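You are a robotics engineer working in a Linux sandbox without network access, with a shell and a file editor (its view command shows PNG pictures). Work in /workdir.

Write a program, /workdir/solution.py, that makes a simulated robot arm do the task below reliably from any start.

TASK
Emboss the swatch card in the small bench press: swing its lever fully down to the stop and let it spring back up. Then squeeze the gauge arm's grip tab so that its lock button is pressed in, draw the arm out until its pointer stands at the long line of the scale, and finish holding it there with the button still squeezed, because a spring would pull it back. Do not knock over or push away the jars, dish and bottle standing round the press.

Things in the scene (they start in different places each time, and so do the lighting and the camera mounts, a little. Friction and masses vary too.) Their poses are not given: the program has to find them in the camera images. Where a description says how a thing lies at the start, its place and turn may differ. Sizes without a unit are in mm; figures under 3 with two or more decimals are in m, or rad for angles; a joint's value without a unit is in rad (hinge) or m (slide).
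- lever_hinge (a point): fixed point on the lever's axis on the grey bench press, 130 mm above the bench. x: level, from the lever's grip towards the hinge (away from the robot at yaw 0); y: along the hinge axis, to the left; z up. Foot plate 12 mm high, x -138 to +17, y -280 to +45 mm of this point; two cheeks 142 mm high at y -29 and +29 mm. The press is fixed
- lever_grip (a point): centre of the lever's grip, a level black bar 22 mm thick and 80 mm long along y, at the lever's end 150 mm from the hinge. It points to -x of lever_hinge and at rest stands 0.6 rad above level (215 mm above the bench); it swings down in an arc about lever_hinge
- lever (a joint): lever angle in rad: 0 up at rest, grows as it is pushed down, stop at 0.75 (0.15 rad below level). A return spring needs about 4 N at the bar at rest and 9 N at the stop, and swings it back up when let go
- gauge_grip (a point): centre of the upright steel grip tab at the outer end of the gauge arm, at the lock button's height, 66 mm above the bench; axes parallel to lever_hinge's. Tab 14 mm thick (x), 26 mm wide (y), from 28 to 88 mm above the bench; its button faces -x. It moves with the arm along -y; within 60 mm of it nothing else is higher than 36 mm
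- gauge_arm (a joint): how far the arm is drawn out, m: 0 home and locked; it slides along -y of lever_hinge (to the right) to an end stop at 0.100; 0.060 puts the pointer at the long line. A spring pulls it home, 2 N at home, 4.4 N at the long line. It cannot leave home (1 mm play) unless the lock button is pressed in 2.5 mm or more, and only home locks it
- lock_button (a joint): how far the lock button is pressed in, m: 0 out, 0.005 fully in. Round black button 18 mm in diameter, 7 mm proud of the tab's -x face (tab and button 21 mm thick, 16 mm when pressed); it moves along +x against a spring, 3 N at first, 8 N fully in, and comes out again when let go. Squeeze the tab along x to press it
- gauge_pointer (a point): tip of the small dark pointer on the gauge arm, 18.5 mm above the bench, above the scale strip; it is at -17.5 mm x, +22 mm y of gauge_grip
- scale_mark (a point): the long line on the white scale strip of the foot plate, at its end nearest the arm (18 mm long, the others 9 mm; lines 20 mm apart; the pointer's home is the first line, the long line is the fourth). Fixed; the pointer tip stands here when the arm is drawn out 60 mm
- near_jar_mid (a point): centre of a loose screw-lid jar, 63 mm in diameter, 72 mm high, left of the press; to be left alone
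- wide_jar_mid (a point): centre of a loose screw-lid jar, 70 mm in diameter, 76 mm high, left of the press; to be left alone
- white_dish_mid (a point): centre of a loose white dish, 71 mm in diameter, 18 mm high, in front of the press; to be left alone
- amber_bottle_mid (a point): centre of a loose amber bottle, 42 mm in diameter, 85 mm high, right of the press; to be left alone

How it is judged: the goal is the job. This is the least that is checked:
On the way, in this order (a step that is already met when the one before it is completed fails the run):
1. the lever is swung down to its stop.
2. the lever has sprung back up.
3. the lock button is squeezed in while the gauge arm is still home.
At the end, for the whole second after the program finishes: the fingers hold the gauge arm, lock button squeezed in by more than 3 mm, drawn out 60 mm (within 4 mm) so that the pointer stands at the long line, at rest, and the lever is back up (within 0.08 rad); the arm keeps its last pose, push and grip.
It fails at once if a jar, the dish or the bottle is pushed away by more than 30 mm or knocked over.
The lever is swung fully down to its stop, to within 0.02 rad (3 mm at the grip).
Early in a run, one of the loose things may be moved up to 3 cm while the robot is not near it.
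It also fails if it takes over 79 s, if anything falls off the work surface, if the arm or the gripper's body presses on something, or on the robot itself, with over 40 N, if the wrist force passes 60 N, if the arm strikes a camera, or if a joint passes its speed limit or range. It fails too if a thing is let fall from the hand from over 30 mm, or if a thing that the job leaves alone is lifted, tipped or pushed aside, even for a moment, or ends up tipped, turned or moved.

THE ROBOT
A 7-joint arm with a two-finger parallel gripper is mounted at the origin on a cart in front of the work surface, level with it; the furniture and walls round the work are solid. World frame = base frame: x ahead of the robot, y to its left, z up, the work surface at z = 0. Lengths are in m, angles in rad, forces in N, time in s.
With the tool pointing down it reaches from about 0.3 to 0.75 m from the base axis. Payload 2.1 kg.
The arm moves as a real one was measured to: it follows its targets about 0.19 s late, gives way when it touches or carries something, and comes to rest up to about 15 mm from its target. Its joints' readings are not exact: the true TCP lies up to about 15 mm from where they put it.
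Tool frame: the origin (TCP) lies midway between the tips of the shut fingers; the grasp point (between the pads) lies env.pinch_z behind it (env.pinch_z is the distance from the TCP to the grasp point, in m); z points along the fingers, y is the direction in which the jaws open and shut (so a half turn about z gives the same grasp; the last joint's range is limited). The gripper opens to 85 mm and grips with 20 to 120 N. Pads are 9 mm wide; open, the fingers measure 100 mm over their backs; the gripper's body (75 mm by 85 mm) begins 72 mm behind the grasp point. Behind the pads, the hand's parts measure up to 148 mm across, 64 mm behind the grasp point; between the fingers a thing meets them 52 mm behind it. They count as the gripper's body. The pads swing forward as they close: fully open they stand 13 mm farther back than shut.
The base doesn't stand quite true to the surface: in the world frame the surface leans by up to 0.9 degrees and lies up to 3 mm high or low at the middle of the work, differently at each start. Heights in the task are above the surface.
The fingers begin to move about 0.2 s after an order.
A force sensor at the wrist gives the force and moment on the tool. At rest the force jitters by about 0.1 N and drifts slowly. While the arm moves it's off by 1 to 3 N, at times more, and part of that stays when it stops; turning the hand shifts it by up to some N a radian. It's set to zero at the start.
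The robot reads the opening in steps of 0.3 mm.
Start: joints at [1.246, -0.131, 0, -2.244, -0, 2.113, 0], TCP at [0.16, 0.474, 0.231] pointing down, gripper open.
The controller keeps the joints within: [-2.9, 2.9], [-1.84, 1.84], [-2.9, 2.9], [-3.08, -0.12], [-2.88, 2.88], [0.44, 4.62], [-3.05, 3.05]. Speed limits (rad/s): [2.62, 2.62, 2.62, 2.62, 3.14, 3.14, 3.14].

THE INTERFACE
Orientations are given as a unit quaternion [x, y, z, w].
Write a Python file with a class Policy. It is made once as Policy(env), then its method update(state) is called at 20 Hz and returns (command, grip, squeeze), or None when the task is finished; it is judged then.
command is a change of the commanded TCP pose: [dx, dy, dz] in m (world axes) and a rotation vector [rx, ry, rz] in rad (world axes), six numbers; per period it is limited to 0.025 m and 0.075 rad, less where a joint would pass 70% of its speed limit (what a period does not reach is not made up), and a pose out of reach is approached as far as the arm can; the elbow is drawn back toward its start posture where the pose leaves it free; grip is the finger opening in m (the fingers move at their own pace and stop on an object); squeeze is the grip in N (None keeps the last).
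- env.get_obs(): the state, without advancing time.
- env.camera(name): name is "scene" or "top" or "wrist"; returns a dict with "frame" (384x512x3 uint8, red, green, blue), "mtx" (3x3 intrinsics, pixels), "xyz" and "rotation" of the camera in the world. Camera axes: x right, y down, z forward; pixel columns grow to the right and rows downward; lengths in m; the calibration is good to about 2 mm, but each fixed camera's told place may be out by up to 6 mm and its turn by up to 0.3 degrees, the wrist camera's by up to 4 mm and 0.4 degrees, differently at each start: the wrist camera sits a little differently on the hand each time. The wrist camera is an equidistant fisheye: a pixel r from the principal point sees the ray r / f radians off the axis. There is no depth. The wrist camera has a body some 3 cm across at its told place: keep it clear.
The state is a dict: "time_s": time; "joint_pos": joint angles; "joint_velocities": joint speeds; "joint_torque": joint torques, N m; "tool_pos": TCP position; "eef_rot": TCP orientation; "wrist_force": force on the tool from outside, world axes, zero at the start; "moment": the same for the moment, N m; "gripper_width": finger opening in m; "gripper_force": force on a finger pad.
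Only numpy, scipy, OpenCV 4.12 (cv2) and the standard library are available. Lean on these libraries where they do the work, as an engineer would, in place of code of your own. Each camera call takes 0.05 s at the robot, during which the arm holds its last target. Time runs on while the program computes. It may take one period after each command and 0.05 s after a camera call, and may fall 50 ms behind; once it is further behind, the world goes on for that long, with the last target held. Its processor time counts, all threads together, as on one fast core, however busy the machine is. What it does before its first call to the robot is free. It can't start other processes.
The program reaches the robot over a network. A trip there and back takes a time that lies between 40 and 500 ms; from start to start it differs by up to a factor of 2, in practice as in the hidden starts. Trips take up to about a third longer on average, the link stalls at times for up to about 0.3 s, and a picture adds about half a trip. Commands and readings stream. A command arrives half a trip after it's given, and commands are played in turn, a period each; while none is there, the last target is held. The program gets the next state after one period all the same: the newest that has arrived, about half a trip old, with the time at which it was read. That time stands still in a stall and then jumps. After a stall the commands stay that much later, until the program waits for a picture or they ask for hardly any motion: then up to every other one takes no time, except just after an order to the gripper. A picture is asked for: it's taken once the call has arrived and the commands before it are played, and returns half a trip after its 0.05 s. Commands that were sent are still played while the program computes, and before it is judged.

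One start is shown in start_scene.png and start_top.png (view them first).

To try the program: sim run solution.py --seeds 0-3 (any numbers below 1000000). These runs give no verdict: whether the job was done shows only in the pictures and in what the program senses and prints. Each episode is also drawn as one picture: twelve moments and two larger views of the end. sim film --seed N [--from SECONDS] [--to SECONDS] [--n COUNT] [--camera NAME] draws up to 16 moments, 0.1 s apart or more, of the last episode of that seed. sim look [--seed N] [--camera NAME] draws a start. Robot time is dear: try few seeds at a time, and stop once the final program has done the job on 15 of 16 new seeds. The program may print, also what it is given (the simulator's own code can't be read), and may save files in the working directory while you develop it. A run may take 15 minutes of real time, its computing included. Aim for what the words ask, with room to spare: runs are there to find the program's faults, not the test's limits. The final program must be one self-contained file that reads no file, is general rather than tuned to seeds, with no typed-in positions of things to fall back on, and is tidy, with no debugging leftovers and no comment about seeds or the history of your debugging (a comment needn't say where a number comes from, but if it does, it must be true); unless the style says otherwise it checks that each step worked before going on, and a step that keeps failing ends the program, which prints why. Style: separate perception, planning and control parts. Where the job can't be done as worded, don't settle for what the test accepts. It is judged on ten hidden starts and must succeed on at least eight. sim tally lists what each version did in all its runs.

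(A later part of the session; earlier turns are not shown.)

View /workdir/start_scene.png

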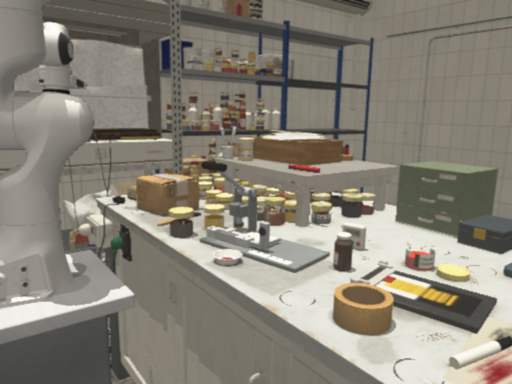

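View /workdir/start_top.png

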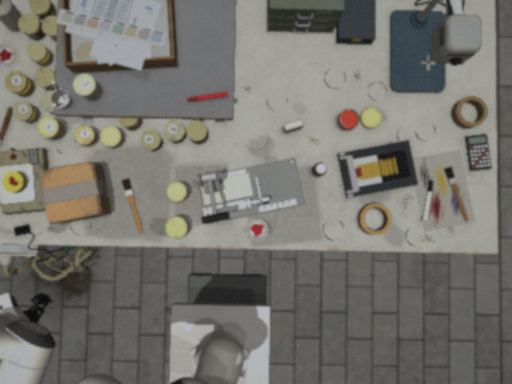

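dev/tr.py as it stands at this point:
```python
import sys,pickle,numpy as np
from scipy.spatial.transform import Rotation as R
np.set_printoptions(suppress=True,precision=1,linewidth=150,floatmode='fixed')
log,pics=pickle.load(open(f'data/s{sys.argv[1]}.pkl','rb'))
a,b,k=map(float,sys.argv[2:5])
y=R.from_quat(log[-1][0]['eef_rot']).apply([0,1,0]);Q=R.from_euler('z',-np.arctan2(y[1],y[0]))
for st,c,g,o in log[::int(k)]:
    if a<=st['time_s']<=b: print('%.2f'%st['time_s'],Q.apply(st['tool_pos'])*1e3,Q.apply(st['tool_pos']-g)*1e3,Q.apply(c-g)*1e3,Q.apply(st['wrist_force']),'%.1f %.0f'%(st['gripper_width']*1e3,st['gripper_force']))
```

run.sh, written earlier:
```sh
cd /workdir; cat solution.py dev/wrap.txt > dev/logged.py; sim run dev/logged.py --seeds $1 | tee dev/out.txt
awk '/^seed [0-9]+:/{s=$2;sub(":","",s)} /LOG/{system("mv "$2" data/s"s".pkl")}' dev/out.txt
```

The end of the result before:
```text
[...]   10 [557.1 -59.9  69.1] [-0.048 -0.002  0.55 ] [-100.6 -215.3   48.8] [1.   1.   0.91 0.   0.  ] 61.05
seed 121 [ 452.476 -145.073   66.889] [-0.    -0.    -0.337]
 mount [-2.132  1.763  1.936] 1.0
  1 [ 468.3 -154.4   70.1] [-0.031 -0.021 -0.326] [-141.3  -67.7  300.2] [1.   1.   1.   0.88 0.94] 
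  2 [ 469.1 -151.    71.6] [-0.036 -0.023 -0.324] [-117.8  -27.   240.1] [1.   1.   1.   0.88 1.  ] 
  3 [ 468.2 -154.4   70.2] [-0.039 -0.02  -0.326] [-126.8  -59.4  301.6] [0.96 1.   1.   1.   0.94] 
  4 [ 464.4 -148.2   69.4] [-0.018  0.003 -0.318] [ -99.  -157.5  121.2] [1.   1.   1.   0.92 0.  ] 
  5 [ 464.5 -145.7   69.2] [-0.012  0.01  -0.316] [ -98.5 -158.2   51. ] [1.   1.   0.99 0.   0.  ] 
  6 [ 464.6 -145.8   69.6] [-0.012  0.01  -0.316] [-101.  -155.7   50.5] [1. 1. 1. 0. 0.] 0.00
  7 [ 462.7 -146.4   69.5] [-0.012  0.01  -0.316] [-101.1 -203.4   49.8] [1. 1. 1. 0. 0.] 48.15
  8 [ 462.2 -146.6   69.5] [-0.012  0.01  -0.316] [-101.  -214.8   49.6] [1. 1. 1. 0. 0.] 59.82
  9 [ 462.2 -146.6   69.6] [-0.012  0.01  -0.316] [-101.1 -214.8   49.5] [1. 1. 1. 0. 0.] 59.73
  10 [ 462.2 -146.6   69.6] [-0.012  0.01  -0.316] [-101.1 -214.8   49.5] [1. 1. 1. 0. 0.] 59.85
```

```bash
cd /workdir; sed -n '/^def levelled/,$p' solution.py; awk 'length>100' solution.py; bash dev/run.sh 200-203
```

```text
def levelled(press):
    """The press's pose stood upright about its tab."""
    heading = press.rot.apply(X)
    turn = Rotation.from_rotvec(np.arctan2(heading[1], heading[0]) * Z)
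    return Pose(press.to_world(TAB_HOME) - turn.apply(TAB_HOME), turn)


class Perception:
    """Keeps the press's pose up to date, as the arm's own readings place it."""

    OUTLINE = Edges.join(PLATE_EDGES, STRIP_EDGES, GUIDE_EDGES, bar_edges())
    WHOLE = Edges.join(OUTLINE, SCALE_LINES)
    SCALE = Edges.join(STRIP_EDGES, SCALE_LINES)

    def __init__(self, env):
        self.env = env
        self.mount_offset = np.zeros(3)
        self.press = None
        self.view = self.tool = self.opening = None

    def find_press(self):
        """Seek the press in the top picture, anywhere in reach ahead of the robot."""
        view = View(self.env.camera("top"), fisheye=False)
        workspace = Pose(mm(600, 0, 0), Rotation.identity())
        rough = search_pose(view, self.OUTLINE[::2], workspace, mm(250, 450),
                            np.radians(np.arange(-60, 61, 2)), 3 * MM)
        press = fit_pose(view, self.OUTLINE, rough, np.r_[mm(5, 5, 2), 0.01, 0.01, 0.03], (2, 2))
        if min(share_seen(view, part.placed(press)) for part in (STRIP_EDGES, bar_edges())) < 0.4:
            raise StepFailed("the top camera does not show the press")
        self.press = levelled(press)

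    def look(self):
        """Take a wrist picture; the arm must be at rest."""
        shot = self.env.camera("wrist")
        state = self.env.get_obs()
        self.view = View(shot, fisheye=True, mount_offset=self.mount_offset)
        self.tool = Pose(np.array(state["tool_pos"]), Rotation.from_quat(state["eef_rot"]))
        self.opening = state["gripper_width"]

    def calibrate_mount(self):
        """Correct the wrist camera's told place from where it sees the open fingers' pads."""
        view, pads = self.view, pad_edges(self.opening)
        starts = [Pose(self.tool.to_world(mm(*shift)), self.tool.rot)
                  for shift in product(range(-4, 5, 2), range(-4, 5, 2), (-3, 0, 3))]
        start = max(starts, key=lambda pose: share_seen(view, pads.placed(pose)))
        seen = fit_pose(view, pads, start, np.r_[mm(4, 4, 4), [0.004] * 3], (3, 2))
        if share_seen(view, pads.placed(seen)) < 0.6:
            raise StepFailed("the wrist camera does not show the finger pads")
        error = self.tool.pos - seen.pos
        self.mount_offset = self.mount_offset + view.camera.rot.apply(error, inverse=True)
        view.camera = Pose(view.camera.pos + error, view.camera.rot)

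    def locate_press(self, reach):
        """Fit the press, lever up and gauge arm home, within `reach` of its last place."""
        outline = self._visible(self.OUTLINE, self.press)
        rough = search_pose(self.view, outline, self.press, (reach, reach),
                            np.linspace(-1, 1, 11) * reach / 0.5, 1.5 * MM)
        self._accept(fit_pose(self.view, self._visible(self.WHOLE, rough), rough,
                              np.r_[mm(4, 4, 8), 0.02, 0.02, 0.02], (8, 6, 4, 2, 1.5)))

    def track_scale(self, draw):
        """Follow the scale alone while the hand holds the gauge arm and hides most else."""
        self._accept(fit_pose(self.view, self._visible(self.SCALE, self.press, draw), self.press,
                              np.r_[mm(3, 3, 1), [0.001] * 3], (8, 4, 2, 1.5)), draw)

    def lever_is_up(self):
        return self._share_seen(bar_edges(), self.press) > 0.6

    def gauge_draw(self, expected):
        """The gauge arm's draw, from its fence; None if that does not show near `expected`."""
        draws = expected + np.arange(-2.5, 2.51, 0.1) * MM
        fence = self._visible(fence_edges(expected), self.press, expected).points
        if len(fence) < 10:
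            return None
        points = fence - (draws - expected)[:, None, None] * Y
        colours = [self.view.sample(self.view.project(self.press.to_world(
            points.reshape(-1, 3) + step * Y)).reshape(len(draws), -1, 2))
            for step in mm(-0.7, 0, 0.7)]
        strength = np.median(edge_strength(DARKER, *colours), axis=1)
        best = strength.argmax()
        return draws[best] if 0 < best < len(draws) - 1 and strength[best] > MIN_CONTRAST else None

    def _accept(self, press, draw=0.0):
        if min(self._share_seen(part, press, draw) for part in (STRIP_EDGES, SCALE_LINES)) < 0.45:
            raise StepFailed("the wrist camera does not show the press's scale")
        self.press = press

    def _visible(self, edges, press, draw=0.0):
        points = press.to_world(edges.points)
        return edges[self.view.in_frame(points)
                     & ~self.view.hidden(points, self.tool, hand_boxes(self.opening))
                     & ~self.view.hidden(points, press, press_boxes(draw))]

    def _share_seen(self, edges, press, draw=0.0):
        return share_seen(self.view, self._visible(edges, press, draw).placed(press))


# ---------------------------------------------------------------------------------------
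# Planning
# ---------------------------------------------------------------------------------------

# Tool pointing down, jaws along the press's x, wrist camera on the side away from the lever.
HAND_IN_PRESS = Rotation.from_matrix(np.column_stack([Y, X, -Z]))
FULLY_OPEN = 85 * MM
FORK_OPENING = 16 * MM  # the round grip seats itself between the parted fingertips
TAB_OPENING = 45 * MM
TAB_CLEARANCE = 70 * MM
DRAW_TOLERANCE = 1.5 * MM


def hand_pose(press, point):
    return Pose(press.to_world(point), press.rot * HAND_IN_PRESS)


def survey_pose(press):
    """High above the press, with the whole of it in the wrist camera's view."""
    return hand_pose(press, mm(-130, -65, 300))


def at_height(pose, height):
    return Pose(np.r_[pose.pos[:2], height], pose.rot)


def transit_poses(start, goal):
    """Rise to the goal's height, then go across to it."""
    return at_height(start, goal.pos[2]), goal


def lever_pose(press, angle, lift=0.0):
    """Fingertips astride the top of the lever's grip, beside its stem."""
    seat = np.sqrt(BAR_RADIUS ** 2 - (FORK_OPENING / 2) ** 2)
    return hand_pose(press, bar_centre(angle) - 22 * MM * Y + (seat + lift) * Z)


def tab_pose(press, pinch_z, lift=0.0):
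    """Pads level with the lock button and centred on the tab with the button pressed."""
    return hand_pose(press, TAB_HOME + mm(-1, 0, 3) + (lift - pinch_z) * Z)


def next_pull(draw):
    """How much farther to pull. The robot's joints stick when they reverse, so after an
    overshoot it goes well back and comes up to the line again."""
    short = LONG_LINE_DRAW - draw
    if short <= -DRAW_TOLERANCE:
        return short - 18 * MM
    return short if short > DRAW_TOLERANCE / 2 else 0.0


# ---------------------------------------------------------------------------------------
# Control. Methods that take time are generators, which yield one command per period.
# ---------------------------------------------------------------------------------------

PERIOD = 0.05
FINGER_GIVE = 0.041 * MM  # per newton of grip
FREE_FORCE = 15.0  # the most that a move through free air may meet
WORK_FORCE = 38.0  # the most that a move in contact may meet


class Arm:
    """Moves the tool smoothly, and learns the offset at which it comes to rest."""

    def __init__(self, state):
        self.history = deque([state], maxlen=6)
        self.commanded = self.goal = self.pose
        self.trim = np.zeros(6)
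        self.opening, self.squeeze = FULLY_OPEN, 50.0

    def read(self, state):
        if state["time_s"] > self.time:
            self.history.append(state)

    @property
    def time(self):
        return self.history[-1]["time_s"]

    @property
    def pose(self):
        state = self.history[-1]
        return Pose(np.array(state["tool_pos"]), Rotation.from_quat(state["eef_rot"]))

    @property
    def force(self):
        return self._recent("wrist_force")[-3:].mean(axis=0)

    @property
    def width(self):
        """The gap between the pads; under load the reading falls short of it."""
        state = self.history[-1]
        return state["gripper_width"] + FINGER_GIVE * state["gripper_force"]

    def step(self, goal):
        """The command that sets this goal."""
        target = goal.moved(self.trim)
        command = self.commanded.twist_to(target)
        self.goal, self.commanded = goal, target
        return command

    def follow(self, path, duration, force_limit=FREE_FORCE):
        """Run along path(0..1), easing in and out."""
        count = int(np.ceil(duration / PERIOD))
        for share in (1 - np.cos(np.pi * np.arange(1, count + 1) / count)) / 2:
            if np.linalg.norm(self.force) > force_limit:
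                raise StepFailed(f"the hand met a force of over {force_limit:.0f} N")
            yield self.step(path(share))

    def move(self, goal, speed=0.12, force_limit=FREE_FORCE):
        start, twist = self.goal, self.goal.twist_to(goal)
        duration = 0.2 + max(np.linalg.norm(twist[:3]) / speed, np.linalg.norm(twist[3:]) / 0.5)
        yield from self.follow(lambda share: start.moved(share * twist), duration, force_limit)

    def wait_still(self, least=0.55, most=2.5):
        """Hold until the commands under way are played and arm and fingers are at rest."""
        yield self.step(self.goal)
        start = self.time
        while self.time < start + most:
            yield self.step(self.goal)
            if (self.time > start + least
                    and np.linalg.norm(np.ptp(self._recent("tool_pos"), axis=0)) < 0.4 * MM
                    and np.ptp(self._recent("gripper_width")) < 0.5 * MM):
                return

    def settle(self, tolerance=1.0 * MM, tries=3):
        """Trim the commands until the tool rests at its goal."""
        yield from self.wait_still()
        for _ in range(tries):
            error = self.pose.twist_to(self.goal)
            if np.linalg.norm(error[:3]) < tolerance:
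                return
            for _ in range(4):
                self.trim = self.trim + error / 4
                yield self.step(self.goal)
            yield from self.wait_still()

    def push(self, direction, unloaded, force, travel, speed=0.012):
        """Creep along `direction` until something resists with `force`."""
        start = self.goal
        for distance in np.arange(0, travel, speed * PERIOD):
            yield self.step(Pose(start.pos + distance * direction, start.rot))
            if (unloaded - self.force) @ direction > force:
                yield from self.wait_still()
                return
        raise StepFailed("nothing firm resisted the push")

    def set_fingers(self, opening):
        self.opening = opening
        yield from self.wait_still(least=1.0)

    def _recent(self, key):
        return np.array([state[key] for state in self.history])


# ---------------------------------------------------------------------------------------
# The job
# ---------------------------------------------------------------------------------------

ATTEMPTS = 3
STOP_FORCE = 18.0  # twice what the lever's spring needs at the stop
DRAW_FORCE = 18.0  # well over the gauge arm's spring; more means that it is locked or jammed


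class Job:
    """Runs the steps in order, checking each and repeating one that did not work."""

    def __init__(self, env, state):
        self.pinch_z = env.pinch_z
        self.eyes = Perception(env)
        self.arm = Arm(state)

    def run(self):
        yield from self.attempt(self.go_to_press, self.arm.wait_still)
        yield from self.attempt(self.survey, self.shift_view)
        yield from self.attempt(self.emboss, self.leave_lever)
        yield from self.go_to_tab()
        yield from self.attempt(self.set_gauge, self.leave_tab)

    @staticmethod
    def attempt(step, recover):
        for attempts_left in reversed(range(ATTEMPTS)):
            try:
                return (yield from step())
            except StepFailed as failure:
                print(f"{step.__name__} failed: {failure}.")
                yield from recover()
                if not attempts_left:
                    raise

    def go_to_press(self):
        """Find the press in the top picture and bring the hand above it."""
        self.eyes.find_press()
        for pose in transit_poses(self.arm.goal, survey_pose(self.eyes.press)):
            yield from self.arm.move(pose, speed=0.2)

    def survey(self):
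        """Calibrate the wrist camera and find the press with it."""
        yield from self.arm.settle(tries=1)
        self.eyes.look()
        self.eyes.calibrate_mount()
        self.eyes.locate_press(reach=45 * MM)

    def shift_view(self):
        """Move a little, so that the next picture has other shadows and background."""
        goal = self.arm.goal
        yield from self.arm.move(Pose(goal.to_world(mm(-15, 25, 0)), goal.rot))

    def emboss(self):
        """Push the lever to its stop, then yield to its spring until it is back up."""
        arm, eyes = self.arm, self.eyes
        yield from arm.move(lever_pose(eyes.press, 0, lift=25 * MM))
        yield from arm.wait_still()
        press = self.relocate(reach=10 * MM)
        arm.opening = FORK_OPENING
        yield from arm.move(lever_pose(press, 0, lift=14 * MM))
        yield from arm.settle(tolerance=2 * MM)

        unloaded = arm.force
        yield from arm.move(lever_pose(press, 0), speed=0.03)
        yield from arm.follow(lambda share: lever_pose(press, LEVER_STOP * share), 3.0, WORK_FORCE)
        yield from arm.push(-Z, unloaded, STOP_FORCE, travel=45 * MM)
        gap = arm.pose.pos[2] - lever_pose(press, LEVER_STOP).pos[2]
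        if abs(gap) > 12 * MM:
            raise StepFailed(f"the hand was stopped {gap / MM:+.0f} mm from the lever's stop")
        print(f"Lever at its stop: {arm.force[2] - unloaded[2]:.0f} N, "
              f"{gap / MM:+.1f} mm from the expected height.")

        yield from arm.move(lever_pose(press, LEVER_STOP), 0.05, WORK_FORCE)
        yield from arm.follow(lambda share: lever_pose(press, LEVER_STOP * (1 - share)),
                              1.6, WORK_FORCE)
        yield from self.leave_lever()
        if not eyes.lever_is_up():
            raise StepFailed("the lever has not sprung back up")

    def leave_lever(self):
        """Rise clear of the lever and look at the press from above."""
        arm = self.arm
        raised, above = transit_poses(arm.goal, survey_pose(self.eyes.press))
        yield from arm.move(raised, force_limit=WORK_FORCE)
        arm.opening = FULLY_OPEN
        yield from arm.move(above)
        yield from arm.wait_still()
        self.relocate(reach=15 * MM)

    def go_to_tab(self):
        """Pass the end of the lever's grip, then come down above the tab."""
        arm = self.arm
        arm.opening = TAB_OPENING
        above = tab_pose(self.eyes.press, self.pinch_z, lift=TAB_CLEARANCE)
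        yield from arm.move(at_height(above, arm.goal.pos[2]))
        yield from arm.move(above)

    def set_gauge(self):
        yield from self.squeeze_tab()
        yield from self.draw_gauge()

    def squeeze_tab(self):
        """Lower the fingers round the tab and press the lock button in."""
        arm = self.arm
        yield from arm.settle(tolerance=3 * MM, tries=1)
        press = self.relocate(reach=20 * MM)
        yield from arm.move(tab_pose(press, self.pinch_z, lift=TAB_CLEARANCE - 10 * MM))
        yield from arm.move(tab_pose(press, self.pinch_z), speed=0.06)
        yield from arm.wait_still()
        press = self.relocate()
        yield from arm.move(tab_pose(press, self.pinch_z))
        yield from arm.settle(tolerance=1.5 * MM)
        yield from arm.set_fingers(0.0)
        self.check_squeeze()

    def draw_gauge(self):
        """Draw the gauge arm out until two pictures in a row show it at the long line."""
        arm, eyes = self.arm, self.eyes
        hand_at_home = self.hand_along_scale(0.0) + (eyes.gauge_draw(0.0) or 0.0)
        pull = LONG_LINE_DRAW
        for _ in range(9):
            goal = Pose(arm.goal.pos - pull * eyes.press.rot.apply(Y), arm.goal.rot)
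            yield from arm.move(goal, 0.03, DRAW_FORCE)
            yield from arm.wait_still(least=0.8)
            self.check_squeeze()
            travel = hand_at_home - self.hand_along_scale(LONG_LINE_DRAW)
            # The hand's travel stands in for the fence where that is too faint to see.
            draw = eyes.gauge_draw(expected=travel) or travel
            if pull == 0 and abs(draw - LONG_LINE_DRAW) < DRAW_TOLERANCE:
                print(f"Holding the gauge arm at {draw / MM:.1f} mm, "
                      f"pads {arm.width / MM:.1f} mm apart.")
                return
            pull = next_pull(draw)
        raise StepFailed(f"the gauge arm stays at {draw / MM:.1f} mm")

    def hand_along_scale(self, draw):
        """Look at the scale; returns the hand's y in the press frame."""
        self.eyes.look()
        self.eyes.track_scale(draw)
        return self.eyes.press.to_local(self.eyes.tool.pos)[1]

    def leave_tab(self):
        """Ease the gauge arm home, let go of it and rise above the tab."""
        arm, press = self.arm, self.eyes.press
        if TAB_AND_BUTTON / 2 < arm.width < TAB_AND_BUTTON:
            yield from arm.move(tab_pose(press, self.pinch_z), 0.05, WORK_FORCE)
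        yield from arm.set_fingers(TAB_OPENING)
        for pose in transit_poses(arm.goal, tab_pose(press, self.pinch_z, lift=TAB_CLEARANCE)):
            yield from arm.move(pose, force_limit=WORK_FORCE)

    def check_squeeze(self):
        pressed = TAB_AND_BUTTON - self.arm.width
        if not 3.8 * MM < pressed < 6.3 * MM:
            raise StepFailed(f"the fingers are {self.arm.width / MM:.1f} mm apart, "
                             "which is not the tab with its button pressed")

    def relocate(self, reach=8 * MM):
        """Look again, since the error of the arm's readings changes from place to place."""
        self.eyes.look()
        self.eyes.locate_press(reach)
        return self.eyes.press


class Policy:
    def __init__(self, env):
        self.env = env
        self.job = self.commands = None

    def update(self, state):
        if self.job is None:
            self.job = Job(self.env, state)
            self.commands = self.job.run()
        arm = self.job.arm
        arm.read(state)
        try:
            command = next(self.commands, None)
        except StepFailed as failure:
            print(f"Giving up: {failure}.")
            return None
        return None if command is None else (command, arm.opening, arm.squeeze)
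seed 200: ran (37.45 s, 1.18 s of it while the program computed)
  peaks (forces smoothed over 0.04 s; joint_speed as a share of its limit): {'wrist_N': 46.47, 'joint_speed': 0.24}
  printed:
    emboss failed: the hand was stopped +14 mm from the lever's stop.
    emboss failed: the hand was stopped +31 mm from the lever's stop.
    Giving up: the hand met a force of over 38 N.
    finished at 34.2
    LOG data/r_78461c8f.pkl
seed 201: ran (48.72 s, 1.22 s of it while the program computed)
  peaks (forces smoothed over 0.04 s; joint_speed as a share of its limit): {'wrist_N': 24.44, 'joint_speed': 0.27}
  printed:
    Lever at its stop: 23 N, +5.4 mm from the expected height.
    Holding the gauge arm at 59.7 mm, pads 15.9 mm apart.
    finished at 44.8
    LOG data/r_78da80d8.pkl
seed 202: ran (43.68 s, 1.25 s of it while the program computed)
  peaks (forces smoothed over 0.04 s; joint_speed as a share of its limit): {'wrist_N': 22.65, 'joint_speed': 0.28}
  printed:
    Lever at its stop: 21 N, +5.4 mm from the expected height.
    Holding the gauge arm at 59.7 mm, pads 16.0 mm apart.
    finished at 40.2
    LOG data/r_7ae8982c.pkl
seed 203: ran (46.88 s, 1.16 s of it while the program computed)
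  peaks (forces smoothed over 0.04 s; joint_speed as a share of its limit): {'wrist_N': 25.99, 'joint_speed': 0.26}
  printed:
    Lever at its stop: 23 N, +3.1 mm from the expected height.
    Holding the gauge arm at 59.9 mm, pads 15.8 mm apart.
    finished at 43.1
    LOG data/r_797f4ce0.pkl
seed 200 drawn, picture: /workdir/pics/film_18_200.png
seed 201 drawn, picture: /workdir/pics/film_18_201.png
seed 202 drawn, picture: /workdir/pics/film_18_202.png
seed 203 drawn, picture: /workdir/pics/film_18_203.png
4 run
```

```bash
cd /workdir; python3 dev/rep.py 200:1:2:3:4 201:2 202:2 203 | grep -v '^  \([5-9]\|1[0-9]\) '; python3 dev/tr.py 200 8 35 6;  sim film --seed 200 --from 12 --to 34 --n 12 --camera wrist
```

View /workdir/pics/m.png

```text
seed 200 [513.449 -94.53   66.854] [0.    0.    0.035]
 mount [-0.4    2.685  8.019] 0.7662337662337663
  1 [531.8 -98.7  65.1] [-0.034 -0.039  0.055] [-137.5  -68.   306.4] [1. 1. 1. 1. 1.] 
  2 [532.8 -94.6  64.6] [-0.046 -0.045  0.058] [-118.1  -30.2  250.5] [1. 1. 1. 1. 1.] 
  3 [533.  -96.   64.7] [-0.057 -0.037  0.059] [-129.   -64.8  290.1] [0.94 1.   0.99 1.   0.89] 
  4 [533.1 -93.2  65.8] [-0.052 -0.042  0.062] [-120.5  -25.   236.8] [1.   1.   1.   1.   0.89] 
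seed 201 [ 536.291 -140.12    65.518] [0.    0.    0.202]
 mount [ 1.088 -0.399 -1.483] 1.0
  1 [ 545.5 -160.9   68.6] [-0.03  -0.021  0.196] [-131.7  -50.9  300.8] [0.96 1.   0.85 1.   1.  ] 
  2 [ 546.2 -157.2   69.1] [-0.038 -0.029  0.198] [-119.   -30.9  249.5] [0.99 1.   0.95 1.   1.  ] 
  3 [ 545.4 -159.9   67.3] [-0.045 -0.03   0.19 ] [-130.2  -61.9  300.4] [0.99 1.   0.85 1.   1.  ] 
  4 [ 543.8 -153.7   68.1] [-0.025  0.005  0.203] [-103.4 -157.8  120.1] [1.   1.   0.98 1.   0.  ] 
seed 202 [517.183 -94.672  66.49 ] [0.    0.    0.277]
 mount [ 2.015 -2.573 -2.44 ] 1.0
  1 [ 524.3 -106.3   68.9] [-0.037 -0.017  0.283] [-130.7  -61.1  301.5] [1.   1.   0.94 1.   0.99] 
  2 [ 525.  -102.5   69.9] [-0.042 -0.02   0.289] [-119.8  -29.7  249. ] [1.   1.   0.98 1.   1.  ] 
  3 [ 524.1 -106.    69.3] [-0.043 -0.017  0.284] [-129.5  -58.9  297.6] [0.95 1.   0.91 1.   1.  ] 
  4 [ 521.  -100.1   68.9] [-0.031  0.012  0.293] [-101.5 -158.9  121.5] [1. 1. 1. 1. 0.] 
seed 203 [ 468.196 -140.432   67.097] [0.    0.    0.109]
 mount [-0.257  0.097 -4.875] 1.0
  1 [ 481.2 -164.9   76.3] [-0.038 -0.026  0.12 ] [-134.1  -48.2  295.8] [1. 1. 1. 1. 1.] 
  2 [ 481.3 -160.2   77.3] [-0.059 -0.03   0.124] [-119.4  -33.4  250.8] [1.   1.   0.86 0.96 1.  ] 
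  3 [ 480.4 -163.4   77.5] [-0.057 -0.025  0.121] [-127.1  -58.1  296.3] [1.   1.   0.98 0.91 1.  ] 
  4 [ 477.8 -157.2   73.4] [-0.047  0.007  0.129] [-101.1 -158.4  124.8] [1.   1.   0.99 1.   0.  ] 
8.22 [497.6  13.4 241.5] [4.7 0.8 1.0] [7.9 1.1 2.9] [-0.4 -0.0 -0.5] 85.0 0
8.53 [498.3  10.9 241.8] [ 5.3 -1.7  1.4] [7.9 1.1 2.9] [ 0.2  0.1 -0.1] 85.0 0
9.23 [498.3  10.5 242.1] [ 5.3 -4.3  6.8] [7.9 1.1 2.9] [ 0.6 -0.2 -0.0] 85.0 0
9.53 [498.7  11.1 241.8] [ 5.6 -7.0 14.6] [7.9 1.1 2.9] [ 0.1 -0.5  0.1] 80.3 0
9.84 [497.8  18.1 231.2] [ 4.6 -0.0  4.1] [7.9 1.1 2.9] [ 0.0  0.0 -0.5] 32.9 0
10.14 [494.0  18.4 230.5] [0.8 0.2 3.4] [7.9 1.1 2.9] [-2.8  0.4  1.5] 15.9 1
10.43 [494.0  18.3 230.6] [0.8 0.2 3.5] [ 7.1  0.9 -0.5] [-2.6  0.2  1.0] 15.9 1
10.74 [494.1  18.3 230.3] [0.9 0.2 3.2] [ 7.1  0.9 -0.5] [-4.4 -0.2  5.3] 15.9 4
11.02 [494.0  18.2 230.4] [0.8 0.1 3.2] [ 7.1  0.9 -0.5] [-4.7  0.2  4.9] 15.9 3
11.33 [494.0  18.2 230.4] [0.9 0.1 3.3] [ 6.2  0.8 -3.8] [-4.5  0.2  5.1] 15.9 4
11.62 [493.8  18.3 230.1] [0.6 0.2 2.9] [ 6.2  0.8 -3.8] [-4.9  0.1  6.7] 15.9 4
11.94 [493.5  18.4 229.7] [0.3 0.3 2.6] [ 6.2  0.7 -4.4] [-4.8 -0.1  6.5] 15.9 4
12.23 [493.5  18.4 229.7] [0.3 0.2 2.6] [ 5.9  0.5 -6.4] [-4.5  0.1  7.0] 15.9 4
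12.53 [492.5  18.4 228.2] [-0.7  0.3  1.0] [ 5.9  0.5 -6.4] [-4.9 -0.1  6.9] 15.9 4
12.82 [492.3  18.4 227.8] [-0.9  0.3  0.8] [ 5.9  0.5 -6.4] [-4.8  0.1  7.0] 15.9 4
13.13 [492.3  18.4 227.8] [-1.2  0.6  7.7] [ 5.9  0.5 -6.4] [-4.8  0.2  7.1] 15.9 4
13.44 [490.7  18.4 225.1] [-3.1  1.0 11.7] [ 5.9  0.5 -6.4] [-6.0 -0.0  8.4] 15.9 5
13.74 [486.7  18.5 218.0] [-6.1  1.2  6.4] [ 5.9  0.5 -6.4] [-7.3  0.5  7.9] 15.9 5
14.03 [485.2  18.6 215.3] [-4.0  1.5 10.0] [ 5.9  0.5 -6.4] [-7.4  0.3  8.5] 15.9 6
14.34 [482.7  18.7 210.4] [-1.3  2.1 15.6] [ 5.9  0.5 -6.4] [-7.8  0.7  8.1] 15.9 6
14.62 [478.6  18.9 201.2] [-0.0  3.0 20.6] [ 5.9  0.5 -6.4] [-7.3  0.9  8.8] 15.9 6
14.93 [474.2  19.2 189.3] [-0.0  4.1 25.4] [ 5.9  0.5 -6.4] [-7.1  1.9  8.5] 15.9 6
15.23 [470.5  19.5 175.2] [-1.2  5.3 28.6] [ 5.9  0.5 -6.4] [-6.4  1.7  8.9] 15.9 6
15.53 [468.5  19.6 162.3] [-2.7  6.2 31.7] [ 5.9  0.5 -6.4] [-6.0  2.1  8.1] 15.9 6
15.84 [467.6  19.8 146.3] [-4.5  6.9 28.7] [ 5.9  0.5 -6.4] [-5.8  2.2  7.4] 15.9 5
16.14 [468.3  19.8 130.9] [-5.0  7.4 22.0] [ 5.9  0.5 -6.4] [-5.4  2.2  8.4] 15.9 5
16.44 [469.9  19.8 120.0] [-4.1  7.5 14.7] [ 5.9  0.5 -6.4] [-9.1  2.8 18.7] 15.9 11
16.72 [469.9  19.8 120.2] [-4.1  7.5 17.4] [ 5.9  0.5 -6.4] [-9.1  2.6 16.5] 15.9 9
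17.04 [469.9  19.8 120.1] [-4.1  7.5 20.9] [ 5.9  0.5 -6.4] [-9.2  2.8 17.8] 15.9 10
17.32 [469.9  19.8 119.9] [-4.1  7.5 24.3] [ 5.9  0.5 -6.4] [-10.4   2.7  20.4] 15.9 11
17.64 [470.0  19.8 119.7] [-4.0  7.6 27.6] [ 5.9  0.5 -6.4] [-11.5   2.7  23.3] 15.9 12
17.93 [470.1  19.8 119.4] [-4.0  7.6 29.8] [ 5.9  0.5 -6.4] [-12.8   2.6  26.0] 15.9 14
18.23 [470.1  19.9 119.3] [-3.9  7.6 29.7] [ 5.9  0.5 -6.4] [-14.0   2.5  28.7] 15.9 15
18.53 [470.1  19.9 119.3] [-3.9  7.6 29.3] [ 5.9  0.5 -6.4] [-13.7   2.7  28.5] 15.9 15
18.63 [470.1  19.9 119.3] [-3.9  7.6 13.1] [ 5.9  0.5 -6.4] [-13.8   2.4  28.4] 15.9 15
19.12 [470.1  19.9 119.3] [ -3.9   7.6 -23.5] [ 5.9  0.5 -6.4] [-14.1   2.8  28.4] 15.9 15
19.44 [470.1  19.9 120.3] [ -3.9   7.6 -70.8] [ 5.9  0.5 -6.4] [-10.1   2.6  14.4] 15.9 10
19.72 [469.3  19.6 127.9] [  -4.7    7.3 -111.4] [ 5.9  0.5 -6.4] [-7.4  3.1  5.6] 15.9 5
20.04 [473.4  18.4 179.4] [ -0.6   6.1 -96.6] [ 5.9  0.5 -6.4] [-3.3  2.8  5.0] 15.9 3
20.34 [488.9  15.9 233.1] [ 14.9   3.6 -59.1] [ 5.9  0.5 -6.4] [ 0.7 -0.1  1.2] 15.9 0
20.62 [482.5  13.3 259.2] [  3.3  18.1 -33.3] [ 5.9  0.5 -6.4] [-0.3  0.3  0.3] 15.9 0
20.94 [482.2  12.5 279.1] [ -2.2  34.4 -13.4] [ 5.9  0.5 -6.4] [ 0.3 -0.4  0.1] 15.9 0
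21.24 [483.4  -0.2 281.1] [ -1.0  21.7 -11.4] [ 5.9  0.5 -6.4] [ 0.1  0.7 -0.5] 48.1 0
21.52 [486.8 -20.9 282.4] [  2.4   1.0 -10.1] [ 5.9  0.5 -6.4] [-0.0 -0.1  0.2] 85.0 0
21.84 [487.5 -21.5 281.8] [  3.2   0.4 -10.7] [ 5.9  0.5 -6.4] [ 0.2  0.2 -0.1] 85.0 0
22.82 [487.6 -21.1 281.9] [  0.3 -11.8   6.6] [ 5.9  0.5 -6.4] [-0.3 -0.0 -0.2] 85.0 0
23.12 [487.3 -15.6 276.1] [ -5.4 -28.7  31.1] [ 5.9  0.5 -6.4] [-0.7 -0.5 -0.4] 85.0 0
23.41 [492.6   2.0 251.9] [ -1.5 -17.1  15.0] [ 5.9  0.5 -6.4] [0.3 0.3 0.5] 85.0 0
23.73 [496.3  17.2 229.0] [ 2.2 -1.9 -7.9] [ 5.9  0.5 -6.4] [-0.2  0.4 -0.7] 85.0 0
24.00 [496.8  17.4 228.4] [ 2.8 -1.8 -7.8] [ 5.9  0.5 -6.4] [-0.4 -0.1 -0.1] 85.0 0
24.72 [496.9  17.4 228.5] [ 3.4 -2.9  0.9] [ 5.9  0.5 -6.4] [-0.1 -0.1  0.0] 85.0 0
25.02 [497.1  17.7 223.9] [ 3.5 -2.6 -3.7] [ 5.9  0.5 -6.4] [-0.3 -0.5 -0.8] 47.8 0
25.32 [492.4  17.7 222.1] [-1.2 -2.6 -5.5] [ 5.9  0.5 -6.4] [-2.3 -0.3  2.8] 17.9 51
25.62 [492.4  17.7 222.1] [-1.2 -2.6 -5.5] [ 5.9  0.5 -6.4] [-2.3 -0.5  2.9] 17.9 52
25.93 [492.4  17.7 222.1] [-1.2 -2.6 -5.5] [ 7.1  3.1 -0.9] [-2.5 -0.2  3.4] 17.9 52
26.23 [492.4  17.8 222.1] [-1.1 -2.5 -5.5] [ 7.1  3.1 -0.9] [-2.7 -1.2  2.3] 17.9 51
26.52 [492.5  17.8 222.2] [-1.1 -2.5 -5.4] [7.3 3.7 0.5] [-2.6 -1.1  2.4] 17.9 51
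26.81 [492.5  17.8 222.2] [-1.1 -2.5 -5.4] [8.2 5.6 4.5] [-2.7 -1.4  2.0] 17.9 51
27.12 [492.6  17.8 222.3] [-1.0 -2.5 -5.3] [8.2 5.6 4.5] [-3.3 -1.7  0.0] 17.9 51
27.39 [492.6  17.8 222.3] [-1.0 -2.4 -5.3] [8.9 7.4 8.5] [-3.4 -2.0  0.0] 17.9 51
27.72 [492.7  17.8 222.5] [-0.9 -2.4 -5.1] [9.1 8.0 9.8] [-2.6 -2.3 -3.0] 17.9 51
28.02 [492.7  17.9 222.6] [-0.9 -2.4 -5.0] [9.1 8.0 9.8] [-1.7 -2.6 -4.5] 17.9 51
28.32 [492.7  17.9 222.6] [-1.0 -2.2 -2.4] [9.1 8.0 9.8] [-1.9 -2.7 -4.4] 17.9 51
28.61 [492.7  17.9 222.5] [-1.4 -1.8  6.3] [9.1 8.0 9.8] [-2.1 -2.6 -3.9] 17.9 51
28.91 [492.6  17.9 222.3] [-1.4 -1.7  8.9] [9.1 8.0 9.8] [-3.7 -2.4  0.4] 17.9 51
29.20 [492.6  17.9 222.2] [ 1.0 -1.4 12.8] [9.1 8.0 9.8] [-4.5 -2.3  2.0] 17.9 51
29.52 [492.5  17.9 222.1] [ 5.5 -1.0 21.1] [9.1 8.0 9.8] [-4.4 -2.3  3.4] 17.9 52
29.81 [491.9  17.8 221.1] [10.3 -0.3 32.6] [9.1 8.0 9.8] [-3.9 -1.7  5.8] 17.9 52
30.12 [489.3  18.0 216.6] [12.8  0.7 43.6] [9.1 8.0 9.8] [-6.6 -2.1 12.1] 17.9 52
30.42 [485.7  18.3 210.3] [12.9  2.0 54.4] [9.1 8.0 9.8] [-9.0 -1.6 15.7] 17.9 53
30.70 [481.2  18.6 200.5] [ 9.9  3.2 61.6] [9.1 8.0 9.8] [-10.3  -0.9  17.9] 17.9 54
31.01 [475.7  19.1 184.8] [ 4.0  4.5 60.6] [9.1 8.0 9.8] [-10.3  -1.3  17.1] 17.9 58
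31.32 [471.2  19.5 166.0] [-1.5  5.4 52.8] [9.1 8.0 9.8] [-11.7   0.9  15.7] 17.9 61
31.61 [469.2  19.7 151.4] [-4.5  6.0 44.5] [9.1 8.0 9.8] [-11.8   0.3  15.8] 17.9 62
31.93 [468.6  19.8 140.9] [-5.4  6.2 35.1] [9.1 8.0 9.8] [-13.0   0.5  15.3] 17.9 63
32.23 [468.5  19.9 136.9] [-5.5  6.2 31.2] [9.1 8.0 9.8] [-13.6   0.2  15.7] 17.9 64
32.52 [468.5  19.9 136.9] [-5.5  6.2 30.7] [9.1 8.0 9.8] [-13.6   0.3  15.6] 17.9 64
32.83 [468.5  19.9 136.9] [-5.5  6.2 14.1] [9.1 8.0 9.8] [-13.8   0.2  15.7] 17.9 64
33.12 [468.6  19.9 138.0] [ -5.4   6.2 -21.9] [9.1 8.0 9.8] [-14.5   0.2  13.7] 17.9 63
33.42 [469.1  19.5 151.9] [ -4.9   5.9 -55.8] [9.1 8.0 9.8] [-4.2  0.6  1.6] 17.9 62
33.72 [474.0  18.7 178.7] [  0.0   5.0 -74.5] [9.1 8.0 9.8] [ 1.3  0.8 -5.4] 17.9 60
34.02 [492.5  17.8 224.3] [ 18.5   4.2 -60.1] [9.1 8.0 9.8] [ 20.6   0.6 -50.8] 17.6 50
34.33 [492.8  17.6 224.1] [ 18.8   4.0 -67.7] [9.1 8.0 9.8] [ 14.8   0.4 -41.1] 17.6 52
34.62 [493.0  17.5 224.4] [ 19.0   3.8 -67.4] [9.1 8.0 9.8] [ 14.3  -0.2 -44.8] 17.6 51
34.91 [493.0  17.5 224.4] [ 19.0   3.8 -67.4] [9.1 8.0 9.8] [ 14.2  -0.0 -45.0] 17.6 51
picture: /workdir/pics/part_1_200.png
```

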